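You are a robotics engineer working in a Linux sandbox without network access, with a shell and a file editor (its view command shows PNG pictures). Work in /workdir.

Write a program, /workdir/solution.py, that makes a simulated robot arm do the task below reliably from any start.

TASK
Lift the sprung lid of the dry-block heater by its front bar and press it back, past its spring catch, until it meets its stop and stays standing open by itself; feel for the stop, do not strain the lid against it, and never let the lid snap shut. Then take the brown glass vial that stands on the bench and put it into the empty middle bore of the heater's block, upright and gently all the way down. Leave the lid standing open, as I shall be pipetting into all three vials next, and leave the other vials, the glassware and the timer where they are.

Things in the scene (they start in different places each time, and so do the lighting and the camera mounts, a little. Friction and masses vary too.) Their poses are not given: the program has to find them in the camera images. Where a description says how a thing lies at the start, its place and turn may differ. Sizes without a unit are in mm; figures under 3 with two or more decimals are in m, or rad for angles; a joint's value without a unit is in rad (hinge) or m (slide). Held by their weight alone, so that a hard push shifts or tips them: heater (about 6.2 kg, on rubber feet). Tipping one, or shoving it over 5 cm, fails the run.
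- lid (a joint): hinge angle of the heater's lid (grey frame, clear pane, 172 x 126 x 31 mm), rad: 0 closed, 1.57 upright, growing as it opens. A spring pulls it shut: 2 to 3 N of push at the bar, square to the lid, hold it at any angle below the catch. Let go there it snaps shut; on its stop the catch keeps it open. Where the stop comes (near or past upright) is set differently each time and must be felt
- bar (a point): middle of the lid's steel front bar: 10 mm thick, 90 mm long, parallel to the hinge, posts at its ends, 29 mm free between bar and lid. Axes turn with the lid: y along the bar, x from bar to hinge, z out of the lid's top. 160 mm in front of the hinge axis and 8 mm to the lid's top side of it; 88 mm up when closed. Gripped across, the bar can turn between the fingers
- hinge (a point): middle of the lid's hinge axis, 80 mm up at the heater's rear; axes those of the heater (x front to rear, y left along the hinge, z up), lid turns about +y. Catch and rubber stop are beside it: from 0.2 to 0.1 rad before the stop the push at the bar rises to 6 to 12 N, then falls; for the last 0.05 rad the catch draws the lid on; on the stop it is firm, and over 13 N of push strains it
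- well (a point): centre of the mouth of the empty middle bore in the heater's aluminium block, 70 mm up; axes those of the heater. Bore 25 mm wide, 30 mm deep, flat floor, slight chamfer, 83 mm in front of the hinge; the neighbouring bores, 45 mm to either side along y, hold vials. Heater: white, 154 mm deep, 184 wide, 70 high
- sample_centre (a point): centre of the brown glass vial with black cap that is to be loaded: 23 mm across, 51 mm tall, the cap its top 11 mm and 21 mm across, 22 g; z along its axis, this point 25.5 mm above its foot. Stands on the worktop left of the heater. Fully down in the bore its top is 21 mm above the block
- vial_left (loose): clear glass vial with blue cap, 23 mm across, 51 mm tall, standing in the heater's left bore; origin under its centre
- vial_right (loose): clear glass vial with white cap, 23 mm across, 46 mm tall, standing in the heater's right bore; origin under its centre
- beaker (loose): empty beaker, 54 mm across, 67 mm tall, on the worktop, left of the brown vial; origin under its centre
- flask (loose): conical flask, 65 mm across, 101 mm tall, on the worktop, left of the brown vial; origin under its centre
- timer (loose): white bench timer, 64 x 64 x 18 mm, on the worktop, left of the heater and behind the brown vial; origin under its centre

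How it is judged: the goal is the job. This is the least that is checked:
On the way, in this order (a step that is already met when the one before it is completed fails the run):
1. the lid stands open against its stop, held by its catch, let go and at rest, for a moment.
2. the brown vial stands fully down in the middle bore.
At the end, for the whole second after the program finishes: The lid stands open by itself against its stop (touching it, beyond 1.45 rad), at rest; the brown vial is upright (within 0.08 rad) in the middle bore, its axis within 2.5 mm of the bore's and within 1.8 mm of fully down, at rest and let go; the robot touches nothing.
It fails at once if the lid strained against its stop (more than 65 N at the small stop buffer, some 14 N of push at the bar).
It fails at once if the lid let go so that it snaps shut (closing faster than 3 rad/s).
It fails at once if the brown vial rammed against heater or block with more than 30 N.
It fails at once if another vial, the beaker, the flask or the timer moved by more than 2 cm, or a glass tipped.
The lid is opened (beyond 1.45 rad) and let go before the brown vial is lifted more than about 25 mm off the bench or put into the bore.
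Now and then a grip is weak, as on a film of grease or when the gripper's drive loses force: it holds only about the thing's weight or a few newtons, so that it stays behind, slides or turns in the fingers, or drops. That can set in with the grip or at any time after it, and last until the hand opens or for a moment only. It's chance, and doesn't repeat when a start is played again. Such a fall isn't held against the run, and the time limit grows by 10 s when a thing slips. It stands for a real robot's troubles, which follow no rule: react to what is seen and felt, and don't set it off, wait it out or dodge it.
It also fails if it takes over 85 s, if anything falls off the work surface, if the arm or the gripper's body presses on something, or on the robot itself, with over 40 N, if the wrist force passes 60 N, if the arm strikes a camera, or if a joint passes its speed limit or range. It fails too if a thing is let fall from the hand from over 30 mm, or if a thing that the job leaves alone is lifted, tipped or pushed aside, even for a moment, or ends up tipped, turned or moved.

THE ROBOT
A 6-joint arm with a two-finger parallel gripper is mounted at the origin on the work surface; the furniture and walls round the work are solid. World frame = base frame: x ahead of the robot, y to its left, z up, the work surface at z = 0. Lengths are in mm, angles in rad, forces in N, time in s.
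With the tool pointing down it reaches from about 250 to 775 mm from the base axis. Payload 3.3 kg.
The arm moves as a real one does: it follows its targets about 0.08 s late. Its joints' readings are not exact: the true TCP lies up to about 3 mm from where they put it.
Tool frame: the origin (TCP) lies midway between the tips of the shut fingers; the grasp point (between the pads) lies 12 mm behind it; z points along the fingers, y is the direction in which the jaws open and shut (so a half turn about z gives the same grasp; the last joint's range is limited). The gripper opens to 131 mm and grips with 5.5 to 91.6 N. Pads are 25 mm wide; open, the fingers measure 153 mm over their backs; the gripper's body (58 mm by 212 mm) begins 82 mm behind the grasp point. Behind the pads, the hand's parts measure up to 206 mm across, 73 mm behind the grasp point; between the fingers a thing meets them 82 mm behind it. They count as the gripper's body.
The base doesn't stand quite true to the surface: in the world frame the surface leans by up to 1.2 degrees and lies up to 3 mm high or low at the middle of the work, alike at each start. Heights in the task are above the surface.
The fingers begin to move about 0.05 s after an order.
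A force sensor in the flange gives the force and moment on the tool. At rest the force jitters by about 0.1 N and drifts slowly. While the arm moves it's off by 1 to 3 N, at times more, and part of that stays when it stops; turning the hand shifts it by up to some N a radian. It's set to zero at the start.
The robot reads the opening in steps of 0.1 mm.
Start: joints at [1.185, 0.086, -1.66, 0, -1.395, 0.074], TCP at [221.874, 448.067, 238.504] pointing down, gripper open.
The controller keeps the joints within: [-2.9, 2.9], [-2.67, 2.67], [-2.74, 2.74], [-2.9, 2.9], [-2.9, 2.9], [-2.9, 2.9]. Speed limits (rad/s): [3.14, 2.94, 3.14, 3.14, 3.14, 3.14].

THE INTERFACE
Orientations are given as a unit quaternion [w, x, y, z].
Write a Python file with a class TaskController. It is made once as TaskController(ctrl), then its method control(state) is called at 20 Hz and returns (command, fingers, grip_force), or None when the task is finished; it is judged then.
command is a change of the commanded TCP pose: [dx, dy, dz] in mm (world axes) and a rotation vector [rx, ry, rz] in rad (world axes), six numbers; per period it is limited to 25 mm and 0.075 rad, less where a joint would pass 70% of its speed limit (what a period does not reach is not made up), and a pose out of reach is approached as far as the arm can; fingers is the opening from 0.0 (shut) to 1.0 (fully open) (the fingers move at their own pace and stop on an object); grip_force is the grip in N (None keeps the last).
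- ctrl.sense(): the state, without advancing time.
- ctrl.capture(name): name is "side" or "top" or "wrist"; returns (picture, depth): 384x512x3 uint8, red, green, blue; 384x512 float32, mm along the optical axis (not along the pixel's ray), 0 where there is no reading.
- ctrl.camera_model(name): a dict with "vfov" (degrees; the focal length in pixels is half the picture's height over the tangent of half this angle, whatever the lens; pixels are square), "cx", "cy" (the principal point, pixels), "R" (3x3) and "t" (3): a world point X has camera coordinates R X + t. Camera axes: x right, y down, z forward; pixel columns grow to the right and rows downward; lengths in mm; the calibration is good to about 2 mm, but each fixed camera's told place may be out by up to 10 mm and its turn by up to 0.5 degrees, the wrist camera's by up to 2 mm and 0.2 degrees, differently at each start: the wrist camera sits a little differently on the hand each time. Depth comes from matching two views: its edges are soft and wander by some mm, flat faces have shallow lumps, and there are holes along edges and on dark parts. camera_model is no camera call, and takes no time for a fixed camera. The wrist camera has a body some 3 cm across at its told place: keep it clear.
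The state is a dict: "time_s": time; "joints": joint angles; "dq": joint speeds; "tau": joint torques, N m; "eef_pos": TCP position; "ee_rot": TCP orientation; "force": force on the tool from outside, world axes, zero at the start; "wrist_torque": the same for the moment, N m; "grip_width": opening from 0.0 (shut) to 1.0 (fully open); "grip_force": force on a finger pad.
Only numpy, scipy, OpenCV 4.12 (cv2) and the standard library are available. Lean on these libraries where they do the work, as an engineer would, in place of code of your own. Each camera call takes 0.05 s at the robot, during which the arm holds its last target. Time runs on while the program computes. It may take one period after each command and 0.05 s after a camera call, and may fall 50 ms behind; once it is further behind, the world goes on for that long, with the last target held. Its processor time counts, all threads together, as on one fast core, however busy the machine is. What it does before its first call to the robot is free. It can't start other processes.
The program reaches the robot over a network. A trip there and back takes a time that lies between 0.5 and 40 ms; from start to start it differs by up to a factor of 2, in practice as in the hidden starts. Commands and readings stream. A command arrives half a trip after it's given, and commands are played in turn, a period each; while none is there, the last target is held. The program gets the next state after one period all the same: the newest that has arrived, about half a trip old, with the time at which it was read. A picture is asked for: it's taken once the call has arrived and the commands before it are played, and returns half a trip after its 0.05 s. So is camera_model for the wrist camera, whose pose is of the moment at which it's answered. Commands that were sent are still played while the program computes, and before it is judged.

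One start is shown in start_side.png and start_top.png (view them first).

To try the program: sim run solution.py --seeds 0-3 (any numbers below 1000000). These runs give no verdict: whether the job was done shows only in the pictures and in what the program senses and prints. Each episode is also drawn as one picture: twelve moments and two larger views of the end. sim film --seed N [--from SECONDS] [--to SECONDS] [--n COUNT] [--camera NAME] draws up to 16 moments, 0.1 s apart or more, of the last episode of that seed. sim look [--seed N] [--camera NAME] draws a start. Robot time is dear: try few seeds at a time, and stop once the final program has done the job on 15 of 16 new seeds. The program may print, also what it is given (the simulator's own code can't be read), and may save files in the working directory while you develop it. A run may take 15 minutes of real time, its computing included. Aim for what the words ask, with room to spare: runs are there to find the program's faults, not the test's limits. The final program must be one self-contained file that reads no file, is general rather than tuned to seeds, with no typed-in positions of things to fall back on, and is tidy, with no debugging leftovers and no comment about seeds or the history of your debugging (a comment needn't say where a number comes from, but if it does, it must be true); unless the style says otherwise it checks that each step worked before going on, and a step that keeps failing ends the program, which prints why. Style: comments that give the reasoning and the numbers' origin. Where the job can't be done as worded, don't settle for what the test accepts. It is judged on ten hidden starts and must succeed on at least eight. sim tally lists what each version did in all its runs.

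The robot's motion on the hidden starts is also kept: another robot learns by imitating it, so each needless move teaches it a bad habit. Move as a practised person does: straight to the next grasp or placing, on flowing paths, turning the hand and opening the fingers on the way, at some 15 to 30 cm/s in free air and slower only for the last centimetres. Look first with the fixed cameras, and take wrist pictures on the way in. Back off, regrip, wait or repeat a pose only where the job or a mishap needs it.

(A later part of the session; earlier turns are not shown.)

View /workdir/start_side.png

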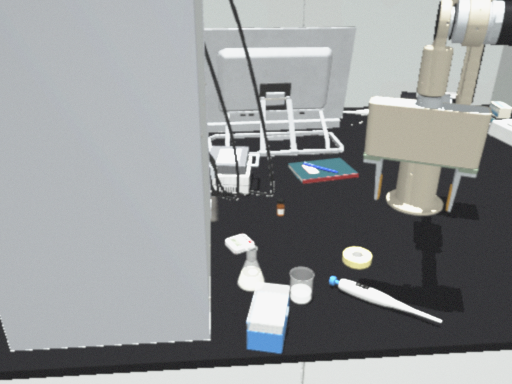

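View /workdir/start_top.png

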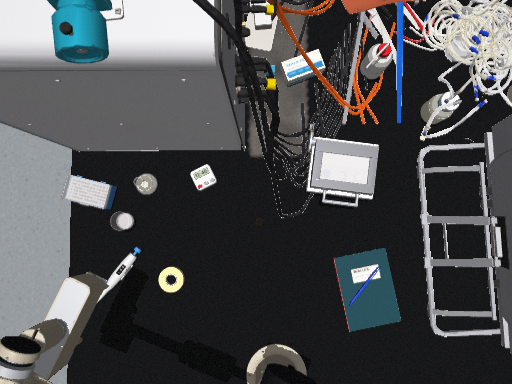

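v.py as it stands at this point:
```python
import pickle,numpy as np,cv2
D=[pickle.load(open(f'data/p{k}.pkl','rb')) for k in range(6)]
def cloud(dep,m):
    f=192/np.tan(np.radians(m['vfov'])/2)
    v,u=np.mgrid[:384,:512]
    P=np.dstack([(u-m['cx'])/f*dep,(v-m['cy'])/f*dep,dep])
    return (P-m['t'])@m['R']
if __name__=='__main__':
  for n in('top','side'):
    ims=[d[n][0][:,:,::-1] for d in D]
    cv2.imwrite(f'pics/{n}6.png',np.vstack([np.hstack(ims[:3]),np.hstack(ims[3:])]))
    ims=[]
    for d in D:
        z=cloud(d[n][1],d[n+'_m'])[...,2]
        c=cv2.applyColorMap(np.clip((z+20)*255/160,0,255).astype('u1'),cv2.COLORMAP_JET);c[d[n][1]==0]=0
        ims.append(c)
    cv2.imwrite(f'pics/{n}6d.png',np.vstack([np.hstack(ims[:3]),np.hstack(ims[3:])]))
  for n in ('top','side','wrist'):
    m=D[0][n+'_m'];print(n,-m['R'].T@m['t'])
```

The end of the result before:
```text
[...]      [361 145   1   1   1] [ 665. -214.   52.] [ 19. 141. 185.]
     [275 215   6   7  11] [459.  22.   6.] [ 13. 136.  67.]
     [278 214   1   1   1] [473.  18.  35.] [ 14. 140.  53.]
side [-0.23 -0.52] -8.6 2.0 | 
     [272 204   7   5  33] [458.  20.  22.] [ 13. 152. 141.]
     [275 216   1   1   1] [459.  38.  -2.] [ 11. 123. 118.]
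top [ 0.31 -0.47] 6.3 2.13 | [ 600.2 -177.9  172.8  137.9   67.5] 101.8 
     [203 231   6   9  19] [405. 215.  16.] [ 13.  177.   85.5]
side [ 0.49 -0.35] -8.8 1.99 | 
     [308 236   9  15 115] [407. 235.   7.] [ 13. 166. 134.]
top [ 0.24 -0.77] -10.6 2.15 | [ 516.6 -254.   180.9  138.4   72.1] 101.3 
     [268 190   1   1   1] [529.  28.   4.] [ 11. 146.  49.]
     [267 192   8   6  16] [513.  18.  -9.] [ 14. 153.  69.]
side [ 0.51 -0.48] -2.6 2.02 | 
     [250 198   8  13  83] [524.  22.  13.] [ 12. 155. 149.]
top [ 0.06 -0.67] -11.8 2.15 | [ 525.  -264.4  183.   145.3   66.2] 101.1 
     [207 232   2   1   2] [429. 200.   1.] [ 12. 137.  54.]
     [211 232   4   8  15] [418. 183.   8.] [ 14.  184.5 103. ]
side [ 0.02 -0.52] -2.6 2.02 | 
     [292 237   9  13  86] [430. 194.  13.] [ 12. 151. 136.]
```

```bash
cd /workdir; cat > explore.py <<'E'
import numpy as np, pickle
from scipy.spatial.transform import Rotation as Rot
def hand(az,tilt_az,tilt):
    R=Rot.from_euler('z',az)*Rot.from_euler('x',np.pi)
    return Rot.from_rotvec(tilt*np.array([np.sin(tilt_az),-np.cos(tilt_az),0]))*R
class TaskController:
    def __init__(s,ctrl):
        s.c=ctrl;s.g=s.run();s.log=[];s.pics=[];s.f=1.0
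    def control(s,st):
        s.st=st
        try: c=next(s.g)
        except StopIteration:
            pickle.dump((s.log,s.pics),open('/workdir/data/ex.pkl','wb'));return None
        s.log.append(dict(st,p=s.p.copy(),R=s.R.as_matrix()))
        return c,s.f,20
    def step(s,p,R):
        c=np.r_[p-s.p,(R*s.R.inv()).as_rotvec()];s.p=p;s.R=R;return c
    def go(s,p,R,T,snap=None):
        p0,R0=s.p,s.R;rv=(R*R0.inv()).as_rotvec();n=int(T*20)
        for i in range(1,n+1):
            u=i/n;u=u*u*(3-2*u)
            yield s.step(p0+u*(np.array(p)-p0),Rot.from_rotvec(u*rv)*R0)
            if snap and i in snap: s.pic()
    def wait(s,n):
        for i in range(n): yield np.zeros(6)
    def pic(s):
        t0=s.c.sense()['time_s'];im=s.c.capture('wrist');s1=s.c.sense();m=s.c.camera_model('wrist');s2=s.c.sense()
        s.pics.append(dict(im=im,m=m,s0=s.st,s1=s1,s2=s2,p=s.p.copy()))
        print(len(s.pics)-1,s.st['time_s'],t0,s1['time_s'],s2['time_s'],s2['joints'].round(2),(s2['eef_pos']-s.p).round(1),s2['force'].round(1))
    def run(s):
        s.p=s.st['eef_pos'].copy();s.R=Rot.from_quat(s.st['ee_rot'],scalar_first=True)
        s.pic()
        yaw=np.radians(-28);ex=np.array([np.cos(yaw),np.sin(yaw),0]);bar=np.array([540,-255,88.])-97*ex
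        yield from s.go([380,0,240],hand(np.pi/2+yaw,yaw,.2),2.5)
        for tilt,back,w in((.35,120,.25),(.35,60,.25),(.6,80,.25),(0,100,.25)):
            s.f=w
            R=hand(np.pi/2+yaw,yaw,tilt)
            yield from s.go(bar-back*R.apply([0,0,1]),R,1.8)
            yield from s.wait(8);s.pic()
        yield from s.go(bar+[0,160,100],R,1.5,snap=[15]);yield from s.wait(8);s.pic()
        yield from s.go(bar+[0,0,100],R,1.5,snap=[12,18]);yield from s.wait(8);s.pic()
        R=hand(0,0,.35)
        yield from s.go([400,22,200],R,2.5);yield from s.wait(8);s.pic()
        s.f=.4
        yield from s.go([430,22,100],R,1.5);yield from s.wait(8);s.pic()
        yield from s.go([410,22,40],R,1.5);yield from s.wait(8);s.pic()
        s.f=0
        yield from s.go([380,22,70],hand(0,0,.6),1.5);yield from s.wait(8);s.pic()
E
sim run explore.py --seeds 2; ls pics
cat > v4.py <<'E'
import pickle,numpy as np,cv2
from v import cloud
log,pics=pickle.load(open('data/ex.pkl','rb'))
ims=[p['im'][0][:,:,::-1] for p in pics];ims+=[ims[0]*0]*(16-len(ims))
cv2.imwrite('pics/w.png',np.vstack([np.hstack(ims[i:i+4]) for i in range(0,16,4)]))
ims=[]
for p in pics:
    z=cloud(p['im'][1],p['m'])[...,2]
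    c=cv2.applyColorMap(np.clip((z+20)*255/160,0,255).astype('u1'),cv2.COLORMAP_JET);c[p['im'][1]==0]=0;ims.append(c)
ims+=[ims[0]*0]*(16-len(ims))
cv2.imwrite('pics/wd.png',np.vstack([np.hstack(ims[i:i+4]) for i in range(0,16,4)]))
E
python3 v4.py
```

View /workdir/pics/w.png

View /workdir/pics/wd.png

```text
seed 2: ran (26.88 s)
  peaks (forces smoothed over 0.04 s; joint_speed as a share of its limit): {'wrist_N': 2.19, 'joint_speed': 0.34}
  printed:
    0 0.0 0.0 0.075 0.1167 [ 1.18  0.09 -1.66  0.   -1.4   0.07] [0. 0. 0.] [-0.1  0.   0.2]
    1 4.8167 4.8167 4.9083 4.95 [-0.3  -0.3  -2.15 -0.08 -0.95 -1.34] [-0.   0.   0.3] [-0.2  0.4  0.5]
    2 7.15 7.15 7.2417 7.2833 [-0.31 -0.19 -2.19 -0.08 -0.8  -1.34] [0.1 0.2 0.3] [-0.3 -0.   0.5]
    3 9.4833 9.4833 9.5833 9.6167 [-0.24 -0.47 -2.47 -0.26 -0.57 -1.15] [0.1 0.2 0.5] [-0.2 -0.2  0.3]
    4 11.8167 11.8167 11.9083 11.95 [-0.36  0.12 -1.74  0.   -1.29 -1.44] [0.2 0.2 0.1] [ 0.1 -0.2  0.1]
    5 12.7 12.7 12.8 12.8417 [-0.2   0.04 -1.81  0.   -1.29 -1.28] [-0.9  1.6  0.8] [0.1 2.7 0.3]
    6 13.9917 13.9917 14.0833 14.125 [-0.03  0.01 -1.85  0.   -1.28 -1.11] [0.2 0.5 0.4] [ 0.4 -0.6 -0.5]
    7 14.725 14.725 14.8167 14.8583 [-0.15  0.03 -1.83 -0.   -1.28 -1.23] [-0.2 -0.5  0.4] [ 0.  -1.8 -0. ]
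    8 15.1583 15.1583 15.2583 15.2917 [-0.25  0.06 -1.79 -0.   -1.28 -1.33] [ 0.7 -0.4  0.4] [-0.3 -2.1  0.5]
    9 16.2917 16.2917 16.3833 16.425 [-0.36  0.12 -1.74  0.   -1.29 -1.44] [ 0.1 -0.2  0.3] [0.2 0.2 0.5]
    10 19.325 19.325 19.425 19.4667 [ 0.21 -0.49 -2.27 -0.08 -1.01  0.24] [0.2 0.2 0.9] [-1.  -0.7 -0. ]
    11 21.3667 21.3667 21.4583 21.5 [ 0.19 -0.27 -2.36 -0.1  -0.71  0.25] [0.  0.2 0.1] [-1.1 -0.3  0.1]
    12 23.4 23.4 23.4917 23.5333 [ 0.2  -0.2  -2.47 -0.13 -0.54  0.31] [0.  0.2 0.3] [-1.  -0.9  0.5]
    13 25.4333 25.4333 25.5333 25.5667 [ 0.29 -0.59 -2.74 -0.38 -0.44  0.59] [3.2 0.1 1.6] [-1.3 -0.7 -0.2]
seed 2 drawn, picture: /workdir/pics/film_7_2.png
1 run
film_7_2.png
o.png
side6.png
side6d.png
top6.png
top6d.png
z.png
```

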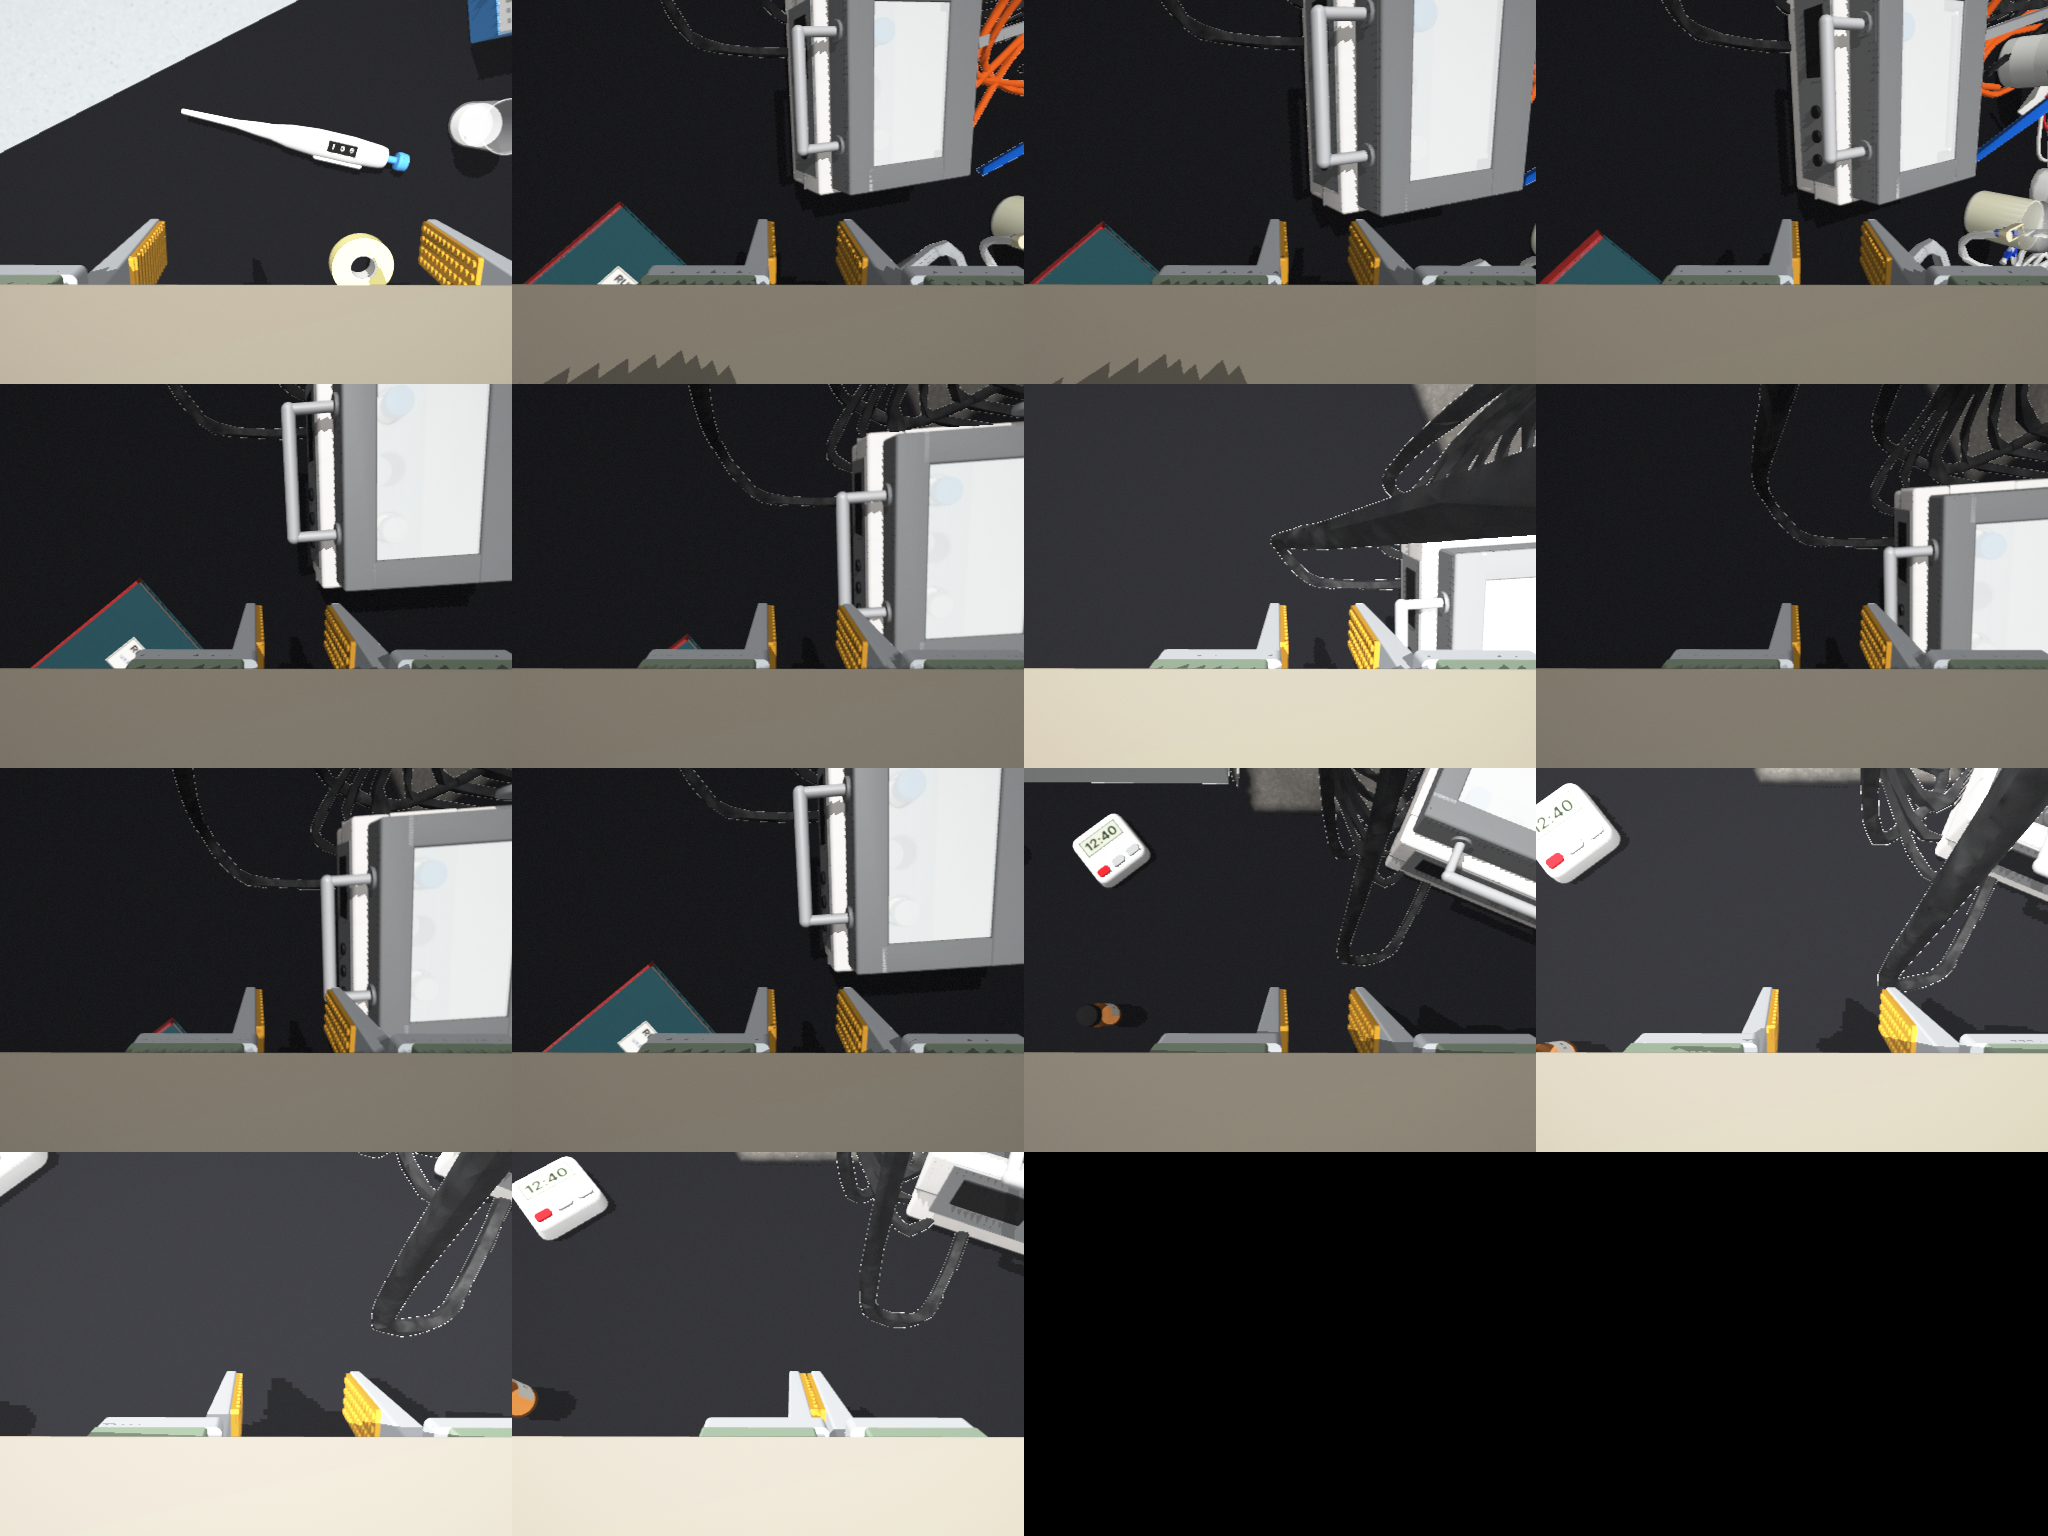

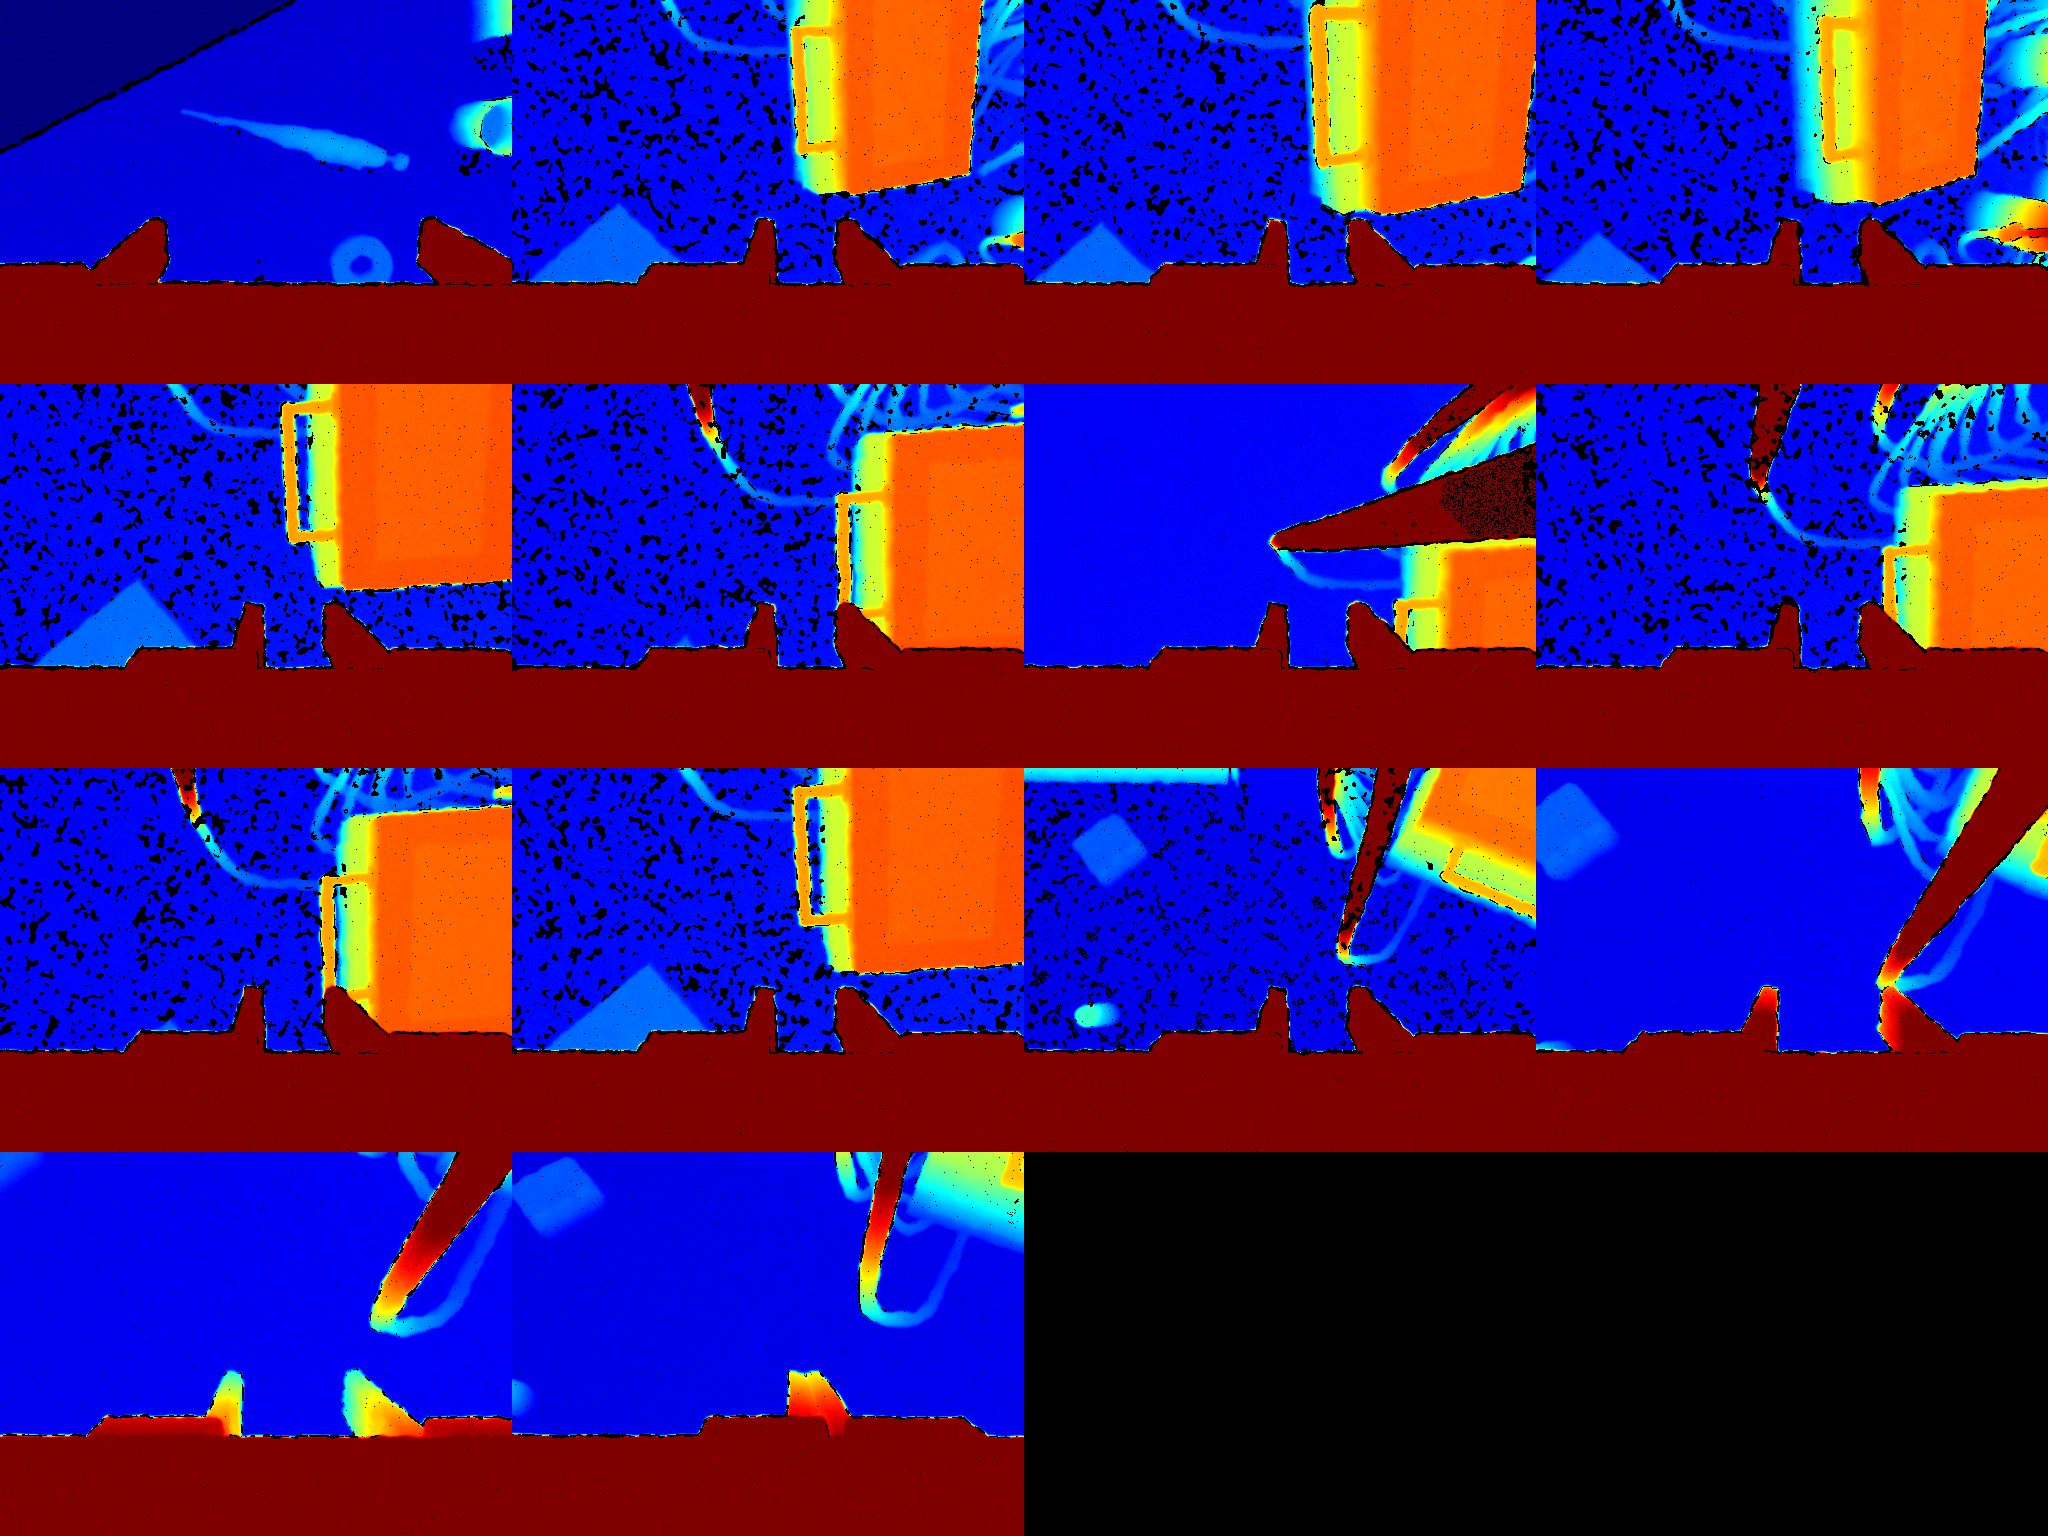

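```bash
cd /workdir; cat > v5.py <<'E'
import pickle,numpy as np,cv2
from scipy.spatial.transform import Rotation as Rot
from scipy.optimize import least_squares
from v import cloud
np.set_printoptions(suppress=True,precision=2,linewidth=200)
log,pics=pickle.load(open('data/ex.pkl','rb'))
Q=np.array([l['joints'] for l in log]);P=np.array([l['eef_pos'] for l in log]);R=Rot.from_quat([l['ee_rot'] for l in log],scalar_first=True)
def fk(q,x):
    r=Rot.from_euler('z',q[:,0]);p=r.apply([x[0],x[1],x[2]])
    r=r*Rot.from_euler('y',q[:,1]);p=p+r.apply([x[3],0,x[4]])
    r=r*Rot.from_euler('y',-q[:,2]);p=p+r.apply([x[5],0,x[6]])
    r=r*Rot.from_euler('z',q[:,3])*Rot.from_euler('y',-q[:,4]);p=p+r.apply([0,x[8],x[7]])
    return p,r*Rot.from_euler('z',q[:,5])
s=least_squares(lambda x:(fk(Q,x)[0]-P).ravel(),[0,0,300,0,400,0,400,300,0]);print(s.x,abs(s.fun).max())
print((fk(Q,s.x)[1].inv()*R).as_rotvec()[::100])
T=np.array([l['time_s'] for l in log])
for i,p in enumerate(pics):
    st=p['s2'];r=Rot.from_quat(st['ee_rot'],scalar_first=True);m=p['m'];c=-m['R'].T@m['t']
    print(i,r.inv().apply(c-st['eef_pos']),p['s0']['eef_pos']-p['p'],p['s1']['eef_pos']-p['p'],st['eef_pos']-p['p'],c-r.apply([65.8,-20.3,-184])-p['p'])
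    Pw=cloud(p['im'][1],m);k=(p['im'][1]>0)&(abs(Pw[...,2])<10);q=Pw[k]
    A=np.c_[q[:,0]-450,q[:,1],np.ones(len(q))];kk=np.ones(len(q),bool)
    for t in(4,2,1.5,1.5):
        cf=np.linalg.lstsq(A[kk],q[kk,2],rcond=None)[0];kk=abs(A@cf-q[:,2])<t
    print('     plane',np.degrees(cf[:2]),cf[2].round(2),(A@cf-q[:,2])[kk].std().round(2))
for l in log[0:56]: print(round(l['time_s'],3),l['p']-l['eef_pos'],l['force'],round(l['grip_width']*131,1))
for l in log[55:75]: print(round(l['time_s'],3),round(l['grip_width']*131,1))
cv2.imwrite('pics/z.png',np.hstack([cv2.resize(pics[4]['im'][0][:256,256:,::-1],None,fx=3,fy=3,interpolation=cv2.INTER_CUBIC),cv2.resize(pics[10]['im'][0][200:296,30:126,::-1],None,fx=8,fy=8,interpolation=cv2.INTER_CUBIC)]))
E
python3 v5.py
```

View /workdir/pics/z.png

View /workdir/pics/film_7_2.png

```text
[ -0.    13.48 278.99   0.   391.76  -0.   472.2  348.3  -50.44] 1.0544454198679887e-11
[[-0.   -0.    3.14]
 [-0.    0.    3.14]
 [-0.   -0.    3.14]
 [-0.   -0.    3.14]
 [-0.    0.    3.14]]
0 [  65.64  -20.31 -184.2 ] [0. 0. 0.] [0.02 0.   0.01] [0.01 0.   0.01] [-0.07 -0.14  0.22]
     plane [-0.08 -0.65] -0.33 0.71
1 [  65.64  -20.31 -184.22] [-0.11  0.04  0.18] [-0.05  0.04  0.25] [-0.04  0.04  0.27] [-0.19 -0.07  0.48]
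     plane [ 0.28 -0.15] 0.77 0.7
2 [  65.63  -20.32 -184.22] [0.1  0.19 0.33] [0.12 0.2  0.35] [0.11 0.2  0.34] [-0.04  0.09  0.54]
     plane [ 0.28 -0.14] 1.01 0.67
3 [  65.65  -20.32 -184.22] [0.14 0.22 0.52] [0.14 0.24 0.5 ] [0.14 0.22 0.52] [-0.05  0.15  0.69]
     plane [ 0.32 -0.03] 0.67 0.68
4 [  65.64  -20.31 -184.22] [0.28 0.23 0.05] [0.23 0.18 0.07] [0.22 0.17 0.07] [0.13 0.04 0.29]
     plane [ 0.21 -0.31] 1.25 0.68
5 [  65.28  -20.1  -184.18] [ -0.87 -16.82   0.65] [-0.92 -1.64  0.7 ] [-0.86  1.6   0.81] [-0.92  1.05  0.99]
     plane [ 0.25 -0.31] 1.15 0.68
6 [  65.64  -20.31 -184.22] [0.17 0.73 0.37] [0.18 0.61 0.39] [0.16 0.52 0.39] [0.08 0.39 0.62]
     plane [ 0.12 -0.42] 0.4 0.69
7 [  66.04  -20.58 -184.25] [-0.48 16.61  0.72] [-0.22  3.16  0.53] [-0.17 -0.52  0.4 ] [-0.3  -0.17  0.65]
     plane [ 0.15 -0.41] 0.27 0.69
8 [  65.64  -20.31 -184.21] [ 0.53 17.74  0.85] [0.66 2.32 0.6 ] [ 0.72 -0.35  0.44] [ 0.64 -0.49  0.66]
     plane [ 0.18 -0.34] 0.48 0.68
9 [  65.65  -20.31 -184.23] [ 0.09 -0.17  0.29] [ 0.08 -0.15  0.29] [ 0.06 -0.17  0.27] [-0.02 -0.3   0.51]
     plane [ 0.2  -0.31] 1.23 0.68
10 [  65.64  -20.31 -184.21] [0.11 0.31 0.82] [0.22 0.24 0.9 ] [0.24 0.21 0.91] [0.01 0.21 1.06]
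     plane [ 0.06 -0.27] -2.05 0.69
11 [  65.64  -20.31 -184.22] [0.   0.14 0.12] [0.02 0.14 0.13] [0.01 0.16 0.14] [-0.21  0.16  0.29]
     plane [ 0.02 -0.28] -1.59 0.65
12 [  65.64  -20.31 -184.22] [0.04 0.18 0.29] [0.03 0.18 0.28] [0.04 0.19 0.3 ] [-0.19  0.19  0.44]
     plane [-0.   -0.31] -1.43 0.62
13 [  65.64  -20.31 -184.22] [3.23 0.43 1.6 ] [3.24 0.23 1.6 ] [3.24 0.12 1.59] [2.98 0.14 1.69]
     plane [ 0.01 -0.19] -3.02 0.62
0.0 [ 0.19 -0.53  0.  ] [0. 0. 0.] 131.0
0.167 [ 0.73 -2.08  0.02] [-0.03  0.08  0.02] 131.0
0.217 [ 1.62 -4.63  0.03] [-0.03  0.14  0.09] 131.0
0.267 [ 2.86 -8.14  0.03] [ 0.11 -0.02  0.  ] 131.0
0.317 [  4.28 -12.39  -0.24] [-0.25  0.77 -0.28] 131.0
0.367 [  5.69 -16.22  -0.54] [-0.81  0.9  -0.18] 131.0
0.417 [  6.87 -19.01  -0.54] [-0.36  1.08 -1.16] 131.0
0.467 [  7.71 -20.96  -0.4 ] [ 0.61  0.93 -0.88] 131.0
0.517 [  8.5  -22.61  -0.27] [-0.39 -0.11 -0.71] 131.0
0.567 [  9.24 -24.31  -0.23] [0.06 1.27 0.  ] 131.0
0.617 [  9.81 -26.35  -0.27] [-0.49  1.22 -0.38] 131.0
0.667 [ 10.33 -28.32  -0.37] [ 0.11  1.71 -0.23] 131.0
0.717 [ 10.85 -30.16  -0.45] [0.45 0.56 0.74] 131.0
0.767 [ 11.43 -31.89  -0.48] [ 0.05 -0.58 -0.65] 131.0
0.817 [ 12.01 -33.54  -0.5 ] [0.19 0.5  1.63] 131.0
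0.867 [ 12.56 -35.08  -0.52] [ 0.59 -0.36  0.13] 131.0
0.917 [ 13.08 -36.49  -0.52] [ 0.01 -0.71  0.14] 131.0
0.967 [ 13.56 -37.76  -0.52] [-0.69  0.44  1.95] 131.0
1.017 [ 13.98 -38.89  -0.52] [0.29 0.22 0.87] 131.0
1.067 [ 14.36 -39.9   -0.52] [-0.16 -0.58  0.86] 131.0
1.117 [ 14.68 -40.75  -0.52] [0.48 0.2  0.68] 131.0
1.167 [ 14.96 -41.49  -0.53] [-0.7  -0.37  0.36] 131.0
1.217 [ 15.19 -42.08  -0.54] [-1.17 -0.89  0.31] 131.0
1.267 [ 15.39 -42.5   -0.54] [-1.73 -0.62  0.02] 131.0
1.317 [ 15.56 -42.75  -0.56] [-0.8  -1.53 -0.59] 131.0
1.367 [ 15.66 -42.91  -0.58] [-0.64 -0.62 -1.79] 131.0
1.417 [ 15.64 -43.    -0.6 ] [ 1.02 -1.08 -2.81] 131.0
1.467 [ 15.63 -42.91  -0.61] [ 0.53  0.47 -1.46] 131.0
1.517 [ 15.57 -42.66  -0.63] [ 1.26  0.73 -1.  ] 131.0
1.567 [ 15.45 -42.29  -0.66] [-0.88  0.92  0.11] 131.0
1.617 [ 15.29 -41.75  -0.66] [ 0.74  0.25 -0.89] 131.0
1.667 [ 15.08 -41.1   -0.68] [-1.21  0.5  -0.7 ] 131.0
1.717 [ 14.81 -40.3   -0.68] [ 0.23 -0.73 -1.34] 131.0
1.767 [ 14.49 -39.35  -0.7 ] [ 0.57 -0.95 -0.73] 131.0
1.817 [ 14.13 -38.27  -0.72] [ 0.73  1.01 -0.98] 131.0
1.867 [ 13.7  -37.03  -0.73] [ 0.22 -0.67  0.07] 131.0
1.917 [ 13.24 -35.67  -0.74] [-1.2  -0.67  1.53] 131.0
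1.967 [ 12.73 -34.15  -0.75] [0.1  0.68 0.35] 131.0
2.017 [ 12.16 -32.49  -0.75] [-1.35  0.89 -0.05] 131.0
2.067 [ 11.54 -30.69  -0.79] [ 0.76 -0.75 -0.81] 131.0
2.117 [ 10.88 -28.75  -0.77] [-0.03  0.45 -0.61] 131.0
2.167 [ 10.17 -26.66  -0.77] [-0.48  0.21  0.4 ] 131.0
2.217 [  9.41 -24.43  -0.77] [-0.05  0.56 -0.56] 131.0
2.267 [  8.59 -22.04  -0.8 ] [ 0.93 -0.54 -0.23] 131.0
2.317 [  7.7  -19.46  -1.01] [ 0.35 -0.18 -0.  ] 131.0
2.367 [  6.81 -16.68  -1.25] [-0.46  0.29  0.33] 131.0
2.417 [  5.98 -13.69  -1.46] [-1.03  0.27  0.32] 131.0
2.467 [  5.13 -10.55  -1.67] [-0.19 -0.69 -0.36] 131.0
2.517 [ 4.23 -7.31 -1.75] [-0.17 -0.57  0.53] 131.0
2.567 [ 3.26 -3.98 -1.41] [-0.04 -0.7   0.93] 131.0
2.617 [ 2.53 -1.57 -0.83] [-0.06 -0.34  0.44] 131.0
2.667 [ 2.27 -1.03 -0.39] [-0.68 -0.65 -0.15] 131.0
2.717 [ 2.31 -2.43 -0.37] [-0.2  -0.35  0.1 ] 130.7
2.767 [ 2.4  -5.17 -0.84] [-0.03  0.62  0.25] 124.6
2.817 [ 2.48 -8.15 -1.54] [-0.57  0.17 -0.08] 114.8
2.867 [  2.38 -10.88  -2.51] [-0.85  0.68  0.22] 103.8
2.867 103.8
2.917 92.4
2.967 80.8
3.017 69.1
3.067 57.4
3.117 45.8
3.167 37.4
3.217 34.4
3.267 33.3
3.317 33.0
3.367 32.8
3.417 32.7
3.467 32.7
3.517 32.7
3.567 32.7
3.617 32.7
3.667 32.7
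3.717 32.7
3.767 32.7
3.817 32.7
```

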